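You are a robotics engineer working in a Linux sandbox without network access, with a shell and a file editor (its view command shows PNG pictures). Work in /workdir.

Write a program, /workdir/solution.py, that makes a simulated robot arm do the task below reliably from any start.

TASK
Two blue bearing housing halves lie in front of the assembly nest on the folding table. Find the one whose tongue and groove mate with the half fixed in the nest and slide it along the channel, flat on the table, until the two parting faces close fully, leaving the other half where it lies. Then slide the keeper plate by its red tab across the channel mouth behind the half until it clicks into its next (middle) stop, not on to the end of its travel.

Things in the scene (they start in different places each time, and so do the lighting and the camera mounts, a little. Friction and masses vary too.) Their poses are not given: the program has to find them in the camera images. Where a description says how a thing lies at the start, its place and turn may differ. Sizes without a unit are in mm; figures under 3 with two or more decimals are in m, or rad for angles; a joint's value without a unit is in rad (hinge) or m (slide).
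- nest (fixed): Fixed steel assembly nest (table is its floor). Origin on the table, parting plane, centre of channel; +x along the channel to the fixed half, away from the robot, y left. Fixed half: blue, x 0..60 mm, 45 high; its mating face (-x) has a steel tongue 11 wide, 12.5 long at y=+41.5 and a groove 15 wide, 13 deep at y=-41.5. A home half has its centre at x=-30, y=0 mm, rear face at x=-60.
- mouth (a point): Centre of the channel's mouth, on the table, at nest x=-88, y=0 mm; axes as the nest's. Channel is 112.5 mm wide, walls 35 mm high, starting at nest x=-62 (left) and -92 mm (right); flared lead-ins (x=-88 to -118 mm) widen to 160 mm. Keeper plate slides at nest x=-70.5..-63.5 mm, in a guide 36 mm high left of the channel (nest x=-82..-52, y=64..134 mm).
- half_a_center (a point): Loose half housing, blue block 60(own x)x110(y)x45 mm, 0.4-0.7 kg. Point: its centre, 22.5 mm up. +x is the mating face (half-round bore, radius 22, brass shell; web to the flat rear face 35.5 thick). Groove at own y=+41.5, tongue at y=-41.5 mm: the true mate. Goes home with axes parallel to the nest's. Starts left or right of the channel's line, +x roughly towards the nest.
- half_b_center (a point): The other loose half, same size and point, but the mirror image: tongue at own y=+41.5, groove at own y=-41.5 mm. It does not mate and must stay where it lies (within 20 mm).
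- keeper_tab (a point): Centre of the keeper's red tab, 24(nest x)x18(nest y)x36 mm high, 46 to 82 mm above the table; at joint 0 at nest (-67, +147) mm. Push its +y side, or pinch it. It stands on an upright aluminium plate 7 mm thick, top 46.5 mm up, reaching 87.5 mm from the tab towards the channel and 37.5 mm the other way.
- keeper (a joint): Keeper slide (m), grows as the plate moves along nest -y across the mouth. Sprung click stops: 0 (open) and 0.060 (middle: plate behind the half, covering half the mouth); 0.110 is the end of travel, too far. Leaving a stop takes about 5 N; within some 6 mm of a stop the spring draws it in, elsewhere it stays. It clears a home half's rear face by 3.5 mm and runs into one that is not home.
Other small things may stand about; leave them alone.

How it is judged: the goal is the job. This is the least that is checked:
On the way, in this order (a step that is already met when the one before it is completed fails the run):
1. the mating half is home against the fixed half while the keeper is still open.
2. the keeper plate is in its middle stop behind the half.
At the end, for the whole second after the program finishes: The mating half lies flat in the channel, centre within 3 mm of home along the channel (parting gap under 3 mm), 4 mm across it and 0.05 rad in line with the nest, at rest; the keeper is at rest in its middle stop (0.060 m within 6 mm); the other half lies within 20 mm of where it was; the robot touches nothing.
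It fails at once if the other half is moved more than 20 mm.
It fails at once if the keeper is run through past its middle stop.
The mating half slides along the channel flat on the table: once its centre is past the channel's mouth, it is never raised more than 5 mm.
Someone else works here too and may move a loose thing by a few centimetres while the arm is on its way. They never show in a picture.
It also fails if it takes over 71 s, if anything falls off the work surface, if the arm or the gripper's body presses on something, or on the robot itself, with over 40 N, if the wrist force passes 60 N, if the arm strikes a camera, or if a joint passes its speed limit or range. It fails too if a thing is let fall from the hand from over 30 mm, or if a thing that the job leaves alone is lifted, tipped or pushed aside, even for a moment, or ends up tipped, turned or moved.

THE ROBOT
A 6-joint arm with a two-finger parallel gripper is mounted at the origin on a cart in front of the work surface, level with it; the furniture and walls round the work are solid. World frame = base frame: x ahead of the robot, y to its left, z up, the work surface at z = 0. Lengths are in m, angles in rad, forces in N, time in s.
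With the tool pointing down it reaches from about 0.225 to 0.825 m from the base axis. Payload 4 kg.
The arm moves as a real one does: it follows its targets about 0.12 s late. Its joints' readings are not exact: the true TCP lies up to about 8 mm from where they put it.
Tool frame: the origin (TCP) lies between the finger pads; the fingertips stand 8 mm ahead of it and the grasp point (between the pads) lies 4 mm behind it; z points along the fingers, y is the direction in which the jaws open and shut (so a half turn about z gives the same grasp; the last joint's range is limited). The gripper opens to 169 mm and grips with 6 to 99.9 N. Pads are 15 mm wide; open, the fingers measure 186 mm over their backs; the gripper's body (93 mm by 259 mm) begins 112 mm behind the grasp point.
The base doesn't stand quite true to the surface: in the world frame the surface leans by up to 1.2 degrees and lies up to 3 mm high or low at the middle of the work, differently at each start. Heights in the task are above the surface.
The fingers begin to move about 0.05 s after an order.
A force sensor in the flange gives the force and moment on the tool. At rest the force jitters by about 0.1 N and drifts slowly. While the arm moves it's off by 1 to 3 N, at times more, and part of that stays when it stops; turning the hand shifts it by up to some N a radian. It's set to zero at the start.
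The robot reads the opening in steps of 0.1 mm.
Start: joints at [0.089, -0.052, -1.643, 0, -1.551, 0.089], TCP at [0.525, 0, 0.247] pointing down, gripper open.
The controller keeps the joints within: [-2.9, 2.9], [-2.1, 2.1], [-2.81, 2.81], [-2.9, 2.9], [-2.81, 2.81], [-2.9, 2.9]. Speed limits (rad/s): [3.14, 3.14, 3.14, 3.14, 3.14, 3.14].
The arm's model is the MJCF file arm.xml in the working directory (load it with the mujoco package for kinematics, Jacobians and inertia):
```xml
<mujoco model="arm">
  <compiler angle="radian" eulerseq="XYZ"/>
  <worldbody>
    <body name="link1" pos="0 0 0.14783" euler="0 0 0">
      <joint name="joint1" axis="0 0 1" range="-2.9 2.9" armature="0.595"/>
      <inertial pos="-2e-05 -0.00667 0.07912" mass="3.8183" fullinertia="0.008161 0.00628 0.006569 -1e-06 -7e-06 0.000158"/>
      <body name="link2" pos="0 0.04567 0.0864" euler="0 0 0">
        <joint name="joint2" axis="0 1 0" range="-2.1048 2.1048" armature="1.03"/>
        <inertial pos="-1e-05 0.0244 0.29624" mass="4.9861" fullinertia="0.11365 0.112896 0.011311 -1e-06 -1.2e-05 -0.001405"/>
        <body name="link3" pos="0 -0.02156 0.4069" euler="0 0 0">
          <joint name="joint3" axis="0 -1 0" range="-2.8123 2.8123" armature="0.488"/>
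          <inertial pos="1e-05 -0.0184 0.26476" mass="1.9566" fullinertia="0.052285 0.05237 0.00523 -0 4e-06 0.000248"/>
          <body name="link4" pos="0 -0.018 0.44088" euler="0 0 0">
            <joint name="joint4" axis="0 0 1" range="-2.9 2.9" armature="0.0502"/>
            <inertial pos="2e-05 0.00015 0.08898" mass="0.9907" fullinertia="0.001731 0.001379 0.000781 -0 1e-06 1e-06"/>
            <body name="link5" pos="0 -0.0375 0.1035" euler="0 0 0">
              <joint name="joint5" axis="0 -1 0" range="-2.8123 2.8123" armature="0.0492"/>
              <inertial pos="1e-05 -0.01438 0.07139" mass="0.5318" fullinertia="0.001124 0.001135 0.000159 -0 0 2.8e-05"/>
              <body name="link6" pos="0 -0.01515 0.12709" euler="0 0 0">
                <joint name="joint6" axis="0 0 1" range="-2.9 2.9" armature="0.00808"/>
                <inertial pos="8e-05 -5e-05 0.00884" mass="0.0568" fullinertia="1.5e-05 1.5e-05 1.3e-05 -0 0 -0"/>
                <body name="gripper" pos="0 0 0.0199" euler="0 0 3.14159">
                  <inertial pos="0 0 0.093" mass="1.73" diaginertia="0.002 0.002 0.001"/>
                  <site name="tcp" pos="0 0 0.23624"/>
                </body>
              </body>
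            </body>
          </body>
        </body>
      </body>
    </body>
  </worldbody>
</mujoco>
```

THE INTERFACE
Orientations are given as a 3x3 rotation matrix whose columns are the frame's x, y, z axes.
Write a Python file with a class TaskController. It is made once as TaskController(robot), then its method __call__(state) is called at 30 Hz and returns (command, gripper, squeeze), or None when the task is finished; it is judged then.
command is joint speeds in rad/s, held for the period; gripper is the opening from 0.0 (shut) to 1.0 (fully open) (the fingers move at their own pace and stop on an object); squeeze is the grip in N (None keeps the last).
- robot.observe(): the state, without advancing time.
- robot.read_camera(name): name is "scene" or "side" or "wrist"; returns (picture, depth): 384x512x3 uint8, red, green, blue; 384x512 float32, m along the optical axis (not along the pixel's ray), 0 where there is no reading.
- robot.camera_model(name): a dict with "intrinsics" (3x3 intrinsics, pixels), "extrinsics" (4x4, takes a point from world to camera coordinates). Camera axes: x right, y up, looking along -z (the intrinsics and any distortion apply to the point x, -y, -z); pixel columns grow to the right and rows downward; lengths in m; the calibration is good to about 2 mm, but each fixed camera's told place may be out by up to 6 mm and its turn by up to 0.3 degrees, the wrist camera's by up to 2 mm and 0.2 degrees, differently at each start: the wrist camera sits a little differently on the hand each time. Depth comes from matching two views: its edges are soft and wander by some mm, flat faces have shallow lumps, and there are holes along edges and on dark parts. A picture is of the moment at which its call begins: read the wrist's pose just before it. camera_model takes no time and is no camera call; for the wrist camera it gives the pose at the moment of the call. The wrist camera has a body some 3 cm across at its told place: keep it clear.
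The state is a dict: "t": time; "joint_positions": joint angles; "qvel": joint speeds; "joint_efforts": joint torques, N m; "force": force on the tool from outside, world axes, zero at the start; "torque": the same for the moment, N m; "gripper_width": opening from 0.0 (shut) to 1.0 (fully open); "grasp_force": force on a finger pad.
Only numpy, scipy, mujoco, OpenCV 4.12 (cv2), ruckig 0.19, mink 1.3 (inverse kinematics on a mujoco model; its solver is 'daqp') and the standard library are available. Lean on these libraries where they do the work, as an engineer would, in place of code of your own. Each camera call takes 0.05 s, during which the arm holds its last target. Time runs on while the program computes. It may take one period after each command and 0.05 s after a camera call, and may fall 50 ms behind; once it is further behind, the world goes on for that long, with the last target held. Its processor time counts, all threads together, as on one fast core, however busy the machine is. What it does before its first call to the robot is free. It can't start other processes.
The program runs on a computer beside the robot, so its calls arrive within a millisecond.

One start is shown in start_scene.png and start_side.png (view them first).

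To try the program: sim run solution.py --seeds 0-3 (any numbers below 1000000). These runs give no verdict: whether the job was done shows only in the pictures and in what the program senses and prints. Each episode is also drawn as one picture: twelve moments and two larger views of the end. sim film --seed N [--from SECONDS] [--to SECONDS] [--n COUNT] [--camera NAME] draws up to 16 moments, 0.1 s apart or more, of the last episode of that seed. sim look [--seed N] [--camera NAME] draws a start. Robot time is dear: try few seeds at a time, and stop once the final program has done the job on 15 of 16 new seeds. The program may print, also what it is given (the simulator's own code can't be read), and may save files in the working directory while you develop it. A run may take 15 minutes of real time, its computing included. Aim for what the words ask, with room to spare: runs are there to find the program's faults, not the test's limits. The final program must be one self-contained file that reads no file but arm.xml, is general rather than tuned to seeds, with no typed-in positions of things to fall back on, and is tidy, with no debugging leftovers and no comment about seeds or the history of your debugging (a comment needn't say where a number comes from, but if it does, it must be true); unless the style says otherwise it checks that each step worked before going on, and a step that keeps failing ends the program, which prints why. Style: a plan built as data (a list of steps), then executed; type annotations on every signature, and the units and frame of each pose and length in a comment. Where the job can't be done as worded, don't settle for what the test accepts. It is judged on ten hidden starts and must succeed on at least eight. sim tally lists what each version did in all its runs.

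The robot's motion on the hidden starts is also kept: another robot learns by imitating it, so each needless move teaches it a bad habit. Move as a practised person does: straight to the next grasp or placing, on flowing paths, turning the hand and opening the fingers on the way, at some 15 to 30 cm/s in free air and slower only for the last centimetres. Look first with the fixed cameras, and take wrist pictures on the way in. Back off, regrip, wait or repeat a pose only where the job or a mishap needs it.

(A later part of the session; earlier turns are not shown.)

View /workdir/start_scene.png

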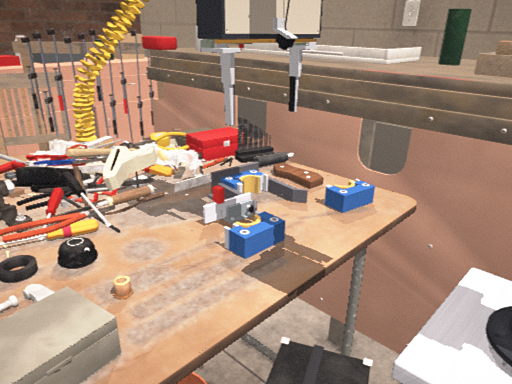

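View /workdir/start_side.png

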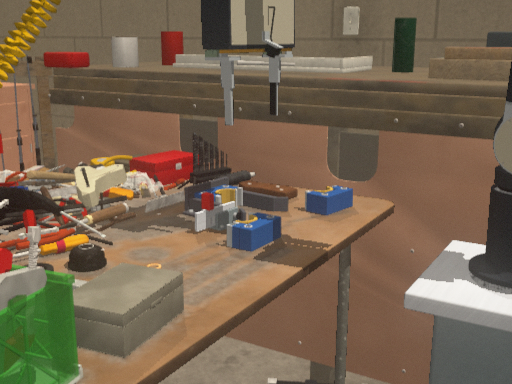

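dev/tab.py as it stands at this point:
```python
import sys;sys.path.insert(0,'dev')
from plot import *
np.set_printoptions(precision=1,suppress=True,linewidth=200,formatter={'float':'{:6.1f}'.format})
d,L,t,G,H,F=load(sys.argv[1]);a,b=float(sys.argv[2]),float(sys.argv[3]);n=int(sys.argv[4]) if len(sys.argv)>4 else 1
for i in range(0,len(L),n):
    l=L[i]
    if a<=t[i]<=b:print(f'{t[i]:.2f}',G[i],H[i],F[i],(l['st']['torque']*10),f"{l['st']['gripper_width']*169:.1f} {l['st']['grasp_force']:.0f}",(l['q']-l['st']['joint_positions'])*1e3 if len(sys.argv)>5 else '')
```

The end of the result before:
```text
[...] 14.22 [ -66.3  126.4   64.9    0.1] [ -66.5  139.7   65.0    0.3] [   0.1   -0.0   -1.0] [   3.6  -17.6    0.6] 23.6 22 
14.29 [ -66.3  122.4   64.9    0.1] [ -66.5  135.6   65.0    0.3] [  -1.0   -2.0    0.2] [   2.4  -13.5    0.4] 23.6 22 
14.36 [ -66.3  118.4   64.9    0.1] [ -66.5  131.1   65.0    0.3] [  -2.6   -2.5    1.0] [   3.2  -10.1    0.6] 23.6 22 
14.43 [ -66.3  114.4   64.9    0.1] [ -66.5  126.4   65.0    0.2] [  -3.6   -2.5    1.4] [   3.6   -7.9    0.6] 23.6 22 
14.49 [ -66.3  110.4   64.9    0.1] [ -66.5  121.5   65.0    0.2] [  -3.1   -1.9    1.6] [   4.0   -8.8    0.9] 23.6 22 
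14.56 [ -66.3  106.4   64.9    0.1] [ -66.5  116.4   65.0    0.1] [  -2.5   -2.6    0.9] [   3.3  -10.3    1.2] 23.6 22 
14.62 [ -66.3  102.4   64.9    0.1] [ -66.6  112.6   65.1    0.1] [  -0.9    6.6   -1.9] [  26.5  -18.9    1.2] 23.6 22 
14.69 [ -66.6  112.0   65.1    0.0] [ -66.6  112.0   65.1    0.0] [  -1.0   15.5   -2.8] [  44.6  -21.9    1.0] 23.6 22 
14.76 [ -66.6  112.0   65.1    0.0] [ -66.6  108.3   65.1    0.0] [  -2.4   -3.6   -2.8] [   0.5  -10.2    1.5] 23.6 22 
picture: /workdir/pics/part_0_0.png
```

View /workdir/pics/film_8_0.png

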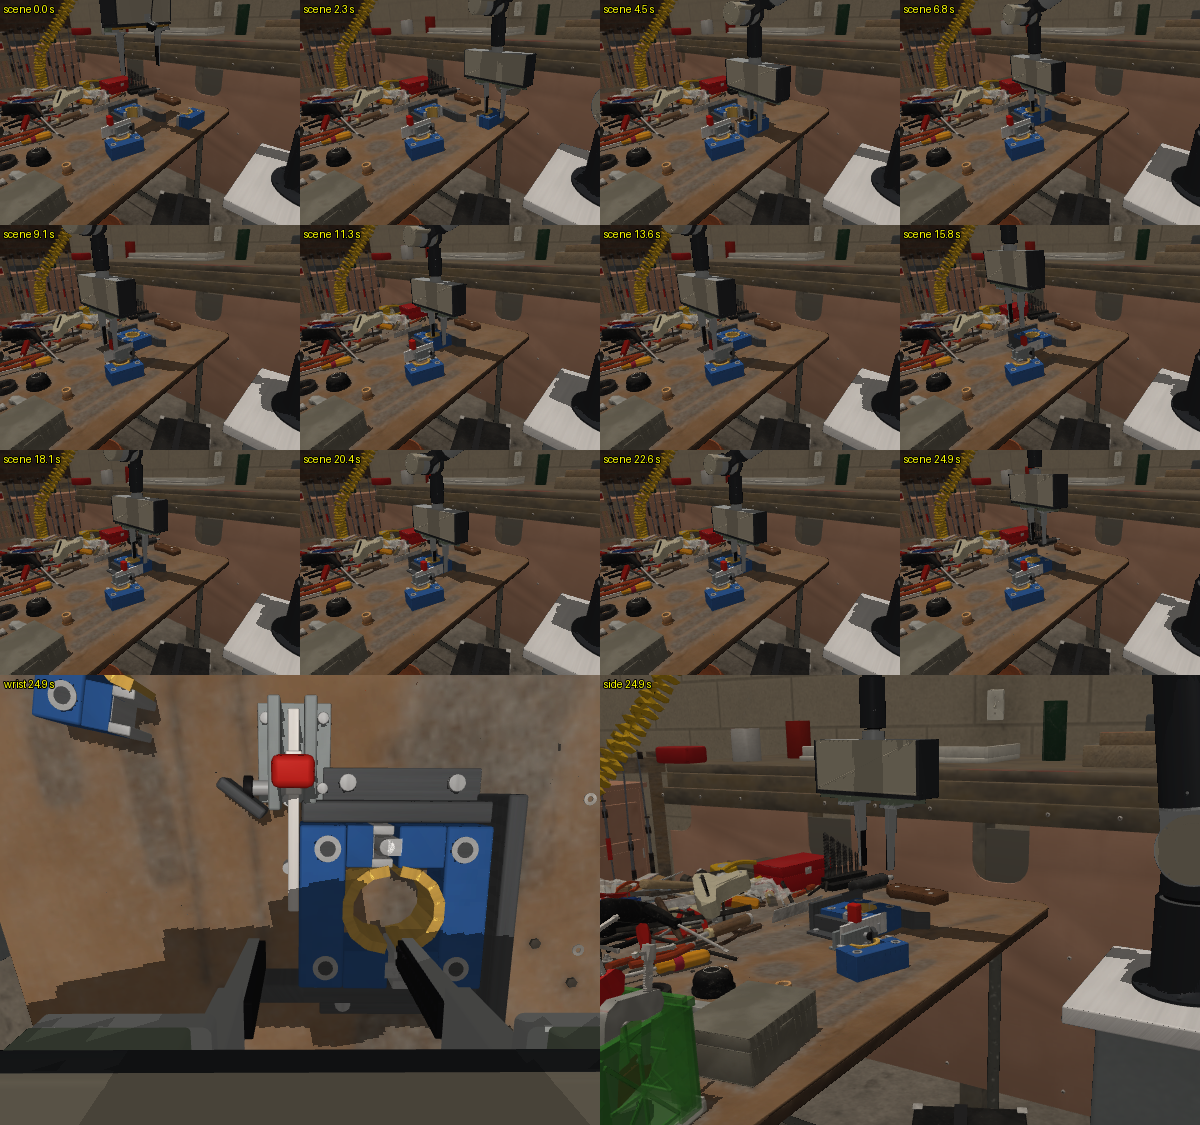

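View /workdir/pics/part_0_0.png

```bash
cd /workdir; sim film --seed 0 --from 13.4 --to 15.6 --n 12 --camera wrist;  python dev/tab.py 1 8.3 9.0 1 q;  python dev/tab.py 1 14.4 15.0 1 q; ls pics
```

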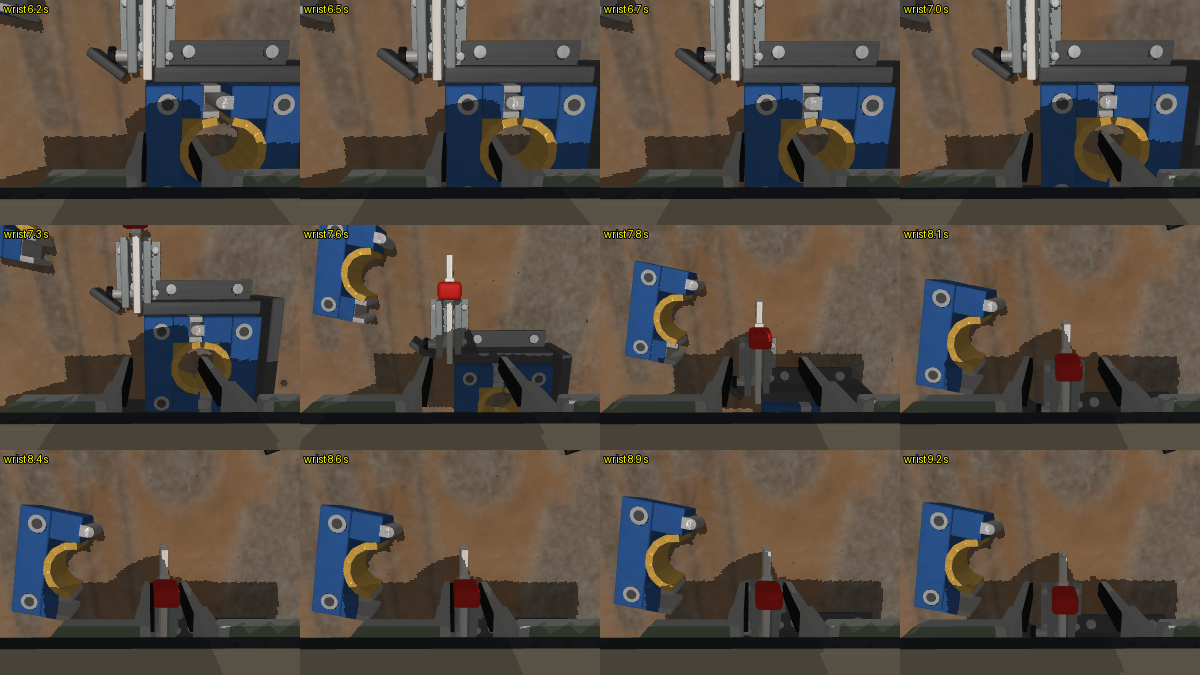

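```text
picture: /workdir/pics/part_1_0.png
8.32 [ -67.3  147.0   66.0    0.0] [ -67.8  147.6   64.5   -0.0] [  -4.5   -7.1   -3.7] [  -8.3  -23.5    0.4] 26.4 8 [   1.6    1.9   -0.3    4.1    0.6   -1.8]
8.36 [ -67.3  147.0   66.0    0.0] [ -66.4  147.5   64.5   -0.1] [  -2.1   -6.6   -0.9] [  -5.5  -15.5    0.5] 23.9 22 [   2.6    1.8   -0.2    4.1   -3.3   -2.0]
8.39 [ -66.3  147.2   64.6   -0.1] [ -66.3  147.2   64.6   -0.1] [  -5.0   -3.6    2.1] [   4.1   -5.6    0.5] 23.9 22 [   3.8    1.9   -0.1    3.0   -3.6   -0.4]
8.43 [ -66.3  146.9   64.6   -0.1] [ -66.3  147.3   64.5   -0.1] [  -3.9   -5.4    2.8] [  -3.8   -6.3    0.5] 23.9 22 [   3.2    1.9    0.0    3.1   -3.9   -0.9]
8.46 [ -66.3  146.1   64.6   -0.1] [ -66.3  147.3   64.5   -0.1] [  -3.6   -4.6    3.0] [  -2.4   -7.3    0.6] 23.9 22 [   1.9    1.5   -0.4    3.0   -4.2   -2.1]
8.49 [ -66.3  144.6   64.6   -0.1] [ -66.3  147.3   64.5   -0.1] [  -2.7   -4.4    2.3] [  -1.6   -9.4    0.5] 23.9 22 [  -0.3    0.7   -1.3    2.8   -4.4   -4.2]
8.53 [ -66.3  142.8   64.6   -0.1] [ -66.3  147.3   64.6   -0.1] [  -2.5   -4.1    1.9] [  -1.2  -11.5    0.6] 23.9 22 [  -3.1   -0.5   -2.7    2.7   -4.4   -7.0]
8.56 [ -66.3  140.8   64.6   -0.1] [ -66.4  147.3   64.5   -0.1] [  -1.3   -3.5    1.6] [  -0.9  -13.5    0.6] 23.9 22 [  -6.2   -1.7   -4.2    2.6   -4.5  -10.0]
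8.59 [ -66.3  138.8   64.6   -0.1] [ -66.4  147.3   64.6   -0.1] [  -1.2   -3.5    0.1] [  -0.4  -14.5    0.4] 23.9 22 [  -9.4   -2.9   -5.7    2.5   -4.5  -13.1]
8.62 [ -66.3  136.8   64.6   -0.1] [ -66.4  147.2   64.6   -0.1] [  -0.2   -1.4   -1.7] [   2.1  -18.0    0.4] 23.9 22 [ -12.7   -3.9   -7.0    2.2   -4.7  -16.3]
8.66 [ -66.3  134.8   64.6   -0.1] [ -66.4  146.9   64.6   -0.1] [   0.3    4.3   -3.3] [  17.4  -21.9    0.0] 23.9 22 [ -14.9   -4.6   -8.2    0.5   -4.9  -17.6]
8.69 [ -66.3  132.8   64.6   -0.1] [ -66.4  146.6   64.6    0.0] [   0.4    7.5   -2.8] [  24.9  -22.7    0.2] 23.9 22 [ -16.8   -5.1   -9.2   -1.9   -5.6  -17.2]
8.72 [ -66.3  130.8   64.6   -0.1] [ -66.4  146.3   64.7    0.1] [   0.8   11.2   -3.1] [  32.9  -23.3    0.3] 23.9 22 [ -18.4   -5.2   -9.8   -5.1   -6.6  -15.1]
8.76 [ -66.4  145.9   64.7    0.0] [ -66.4  145.9   64.7    0.0] [   0.8   14.2   -3.0] [  40.7  -24.0    0.1] 23.9 22 [   4.9   12.3   10.7   -8.3  -10.9    5.3]
8.79 [ -66.4  145.9   64.7    0.0] [ -66.4  145.1   64.7    0.0] [   0.4   13.5   -5.0] [  34.7  -23.4    0.1] 23.9 22 [   7.5   13.8   12.2  -10.8  -12.1    9.1]
8.82 [ -66.4  145.9   64.7    0.0] [ -66.4  142.8   64.6    0.0] [  -2.3   -2.7   -0.5] [   3.0  -12.9    0.5] 23.9 22 [   8.8   13.5   12.3   -7.2   -9.8    9.5]
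8.86 [ -66.4  145.9   64.7    0.0] [ -66.6  140.6   64.5    0.0] [  -6.1   -6.0    1.2] [  -2.2    1.5    0.7] 24.8 0 [   9.2   10.9   10.0   -2.4   -4.4    7.9]
8.89 [ -66.4  145.9   64.7    0.0] [ -67.9  139.5   63.8   -0.1] [  -5.8   -8.8   -0.1] [  -5.0    1.8    0.6] 29.4 0 [   8.2    7.3    7.3    0.5    2.4    4.3]
8.93 [ -66.4  145.9   64.7    0.0] [ -69.5  140.3   63.2   -0.1] [  -9.3   -7.1    0.3] [  -2.6    5.2    0.8] 35.8 0 [   6.2    4.8    6.0    0.8    7.7    1.3]
8.96 [ -66.4  145.9   65.0    0.0] [ -69.7  141.8   63.0   -0.1] [  -6.8   -6.3   -0.5] [  -1.8    2.6    0.8] 43.3 0 [   3.9    2.9    5.4    1.2    8.4   -0.5]
8.99 [ -66.4  145.9   65.8    0.0] [ -69.5  143.5   63.0    0.0] [  -8.6   -2.8    0.2] [   1.7    3.7    0.9] 51.3 0 [   1.4    1.3    5.4    1.5    7.0   -1.1]
14.43 [ -66.3  114.4   64.9    0.1] [ -66.5  126.4   65.0    0.2] [  -3.6   -2.5    1.4] [   3.6   -7.9    0.6] 23.6 22 [ -19.3   -6.1   -9.8    0.9   -1.7  -15.5]
14.46 [ -66.3  112.4   64.9    0.1] [ -66.5  124.0   65.0    0.2] [  -3.2   -2.4    1.4] [   3.7   -8.2    0.7] 23.6 22 [ -19.1   -6.1   -9.7    0.6   -1.6  -15.4]
14.49 [ -66.3  110.4   64.9    0.1] [ -66.5  121.5   65.0    0.2] [  -3.1   -1.9    1.6] [   4.0   -8.8    0.9] 23.6 22 [ -18.7   -5.9   -9.5    0.4   -1.4  -15.2]
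14.53 [ -66.3  108.4   64.9    0.1] [ -66.5  119.0   65.0    0.2] [  -3.0   -2.1    1.6] [   3.7   -9.5    1.1] 23.6 22 [ -18.1   -5.7   -9.1    0.2   -1.3  -15.1]
14.56 [ -66.3  106.4   64.9    0.1] [ -66.5  116.4   65.0    0.1] [  -2.5   -2.6    0.9] [   3.3  -10.3    1.2] 23.6 22 [ -17.4   -5.3   -8.7    0.0   -1.0  -14.9]
14.59 [ -66.3  104.4   64.9    0.1] [ -66.5  113.9   65.0    0.1] [  -2.2   -2.2    0.1] [   2.9  -11.2    1.2] 23.6 22 [ -16.6   -5.0   -8.4   -0.2   -0.8  -14.8]
14.62 [ -66.3  102.4   64.9    0.1] [ -66.6  112.6   65.1    0.1] [  -0.9    6.6   -1.9] [  26.5  -18.9    1.2] 23.6 22 [ -16.5   -4.6   -8.3   -2.6   -1.2  -14.7]
14.66 [ -66.3  100.4   64.9    0.1] [ -66.6  112.2   65.1    0.0] [  -1.2   11.4   -2.4] [  36.8  -20.6    1.1] 23.6 22 [ -17.5   -4.3   -8.6   -6.3   -2.5  -14.6]
14.69 [ -66.6  112.0   65.1    0.0] [ -66.6  112.0   65.1    0.0] [  -1.0   15.5   -2.8] [  44.6  -21.9    1.0] 23.6 22 [   6.3    8.1    6.0  -10.3   -6.3   11.7]
14.72 [ -66.6  112.0   65.1    0.0] [ -66.6  111.1   65.1    0.1] [  -0.5   10.1   -4.0] [  28.9  -21.3    1.2] 23.6 22 [   9.0    9.6    7.6  -12.4   -7.3   15.6]
14.76 [ -66.6  112.0   65.1    0.0] [ -66.6  108.3   65.1    0.0] [  -2.4   -3.6   -2.8] [   0.5  -10.2    1.5] 23.6 22 [  10.7    9.5    8.0   -8.0   -5.3   15.4]
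14.79 [ -66.6  112.0   65.1    0.0] [ -66.8  105.6   65.0   -0.1] [  -4.2   -6.3    1.5] [  -3.3   -0.8    0.7] 24.5 0 [  11.5    8.3    7.3   -2.6   -1.7   10.9]
14.82 [ -66.6  112.0   65.1    0.0] [ -68.3  104.5   64.5   -0.4] [  -5.6   -9.5    0.6] [  -6.3    1.7    0.6] 29.0 0 [   9.7    6.1    6.1    1.7    4.2    2.1]
14.86 [ -66.6  112.0   65.2    0.0] [ -70.2  105.6   64.0   -0.5] [ -10.5   -6.5   -0.4] [  -1.5    6.3    0.7] 35.5 0 [   7.3    4.8    5.9    1.5    9.3   -2.9]
14.89 [ -66.6  112.0   65.5    0.0] [ -70.6  107.2   63.8   -0.4] [  -6.9   -6.2   -0.4] [  -2.0    2.5    0.9] 43.0 0 [   4.6    3.7    6.1    2.0    9.8   -4.7]
14.93 [ -66.6  112.0   66.3    0.0] [ -70.5  108.8   63.9   -0.3] [  -8.2   -2.3   -0.9] [   2.1    3.4    0.7] 50.9 0 [   2.4    2.8    6.7    2.2    8.6   -5.3]
14.96 [ -66.6  112.0   67.9    0.0] [ -69.7  109.1   64.2   -0.2] [  -7.2   -5.8   -0.0] [  -1.8    2.5    0.8] 56.6 0 [   2.2    1.3    7.7    2.8    5.5   -4.4]
14.99 [ -66.6  112.0   70.3    0.0] [ -68.9  109.5   64.7   -0.1] [  -7.0   -5.8   -0.2] [  -1.8    2.7    0.6] 59.3 0 [   2.1   -0.8    9.4    3.2    0.7   -4.4]
a.png
b.png
film_7_0.png
film_8_0.png
part_0_0.png
part_1_0.png
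```

View /workdir/pics/part_1_0.png

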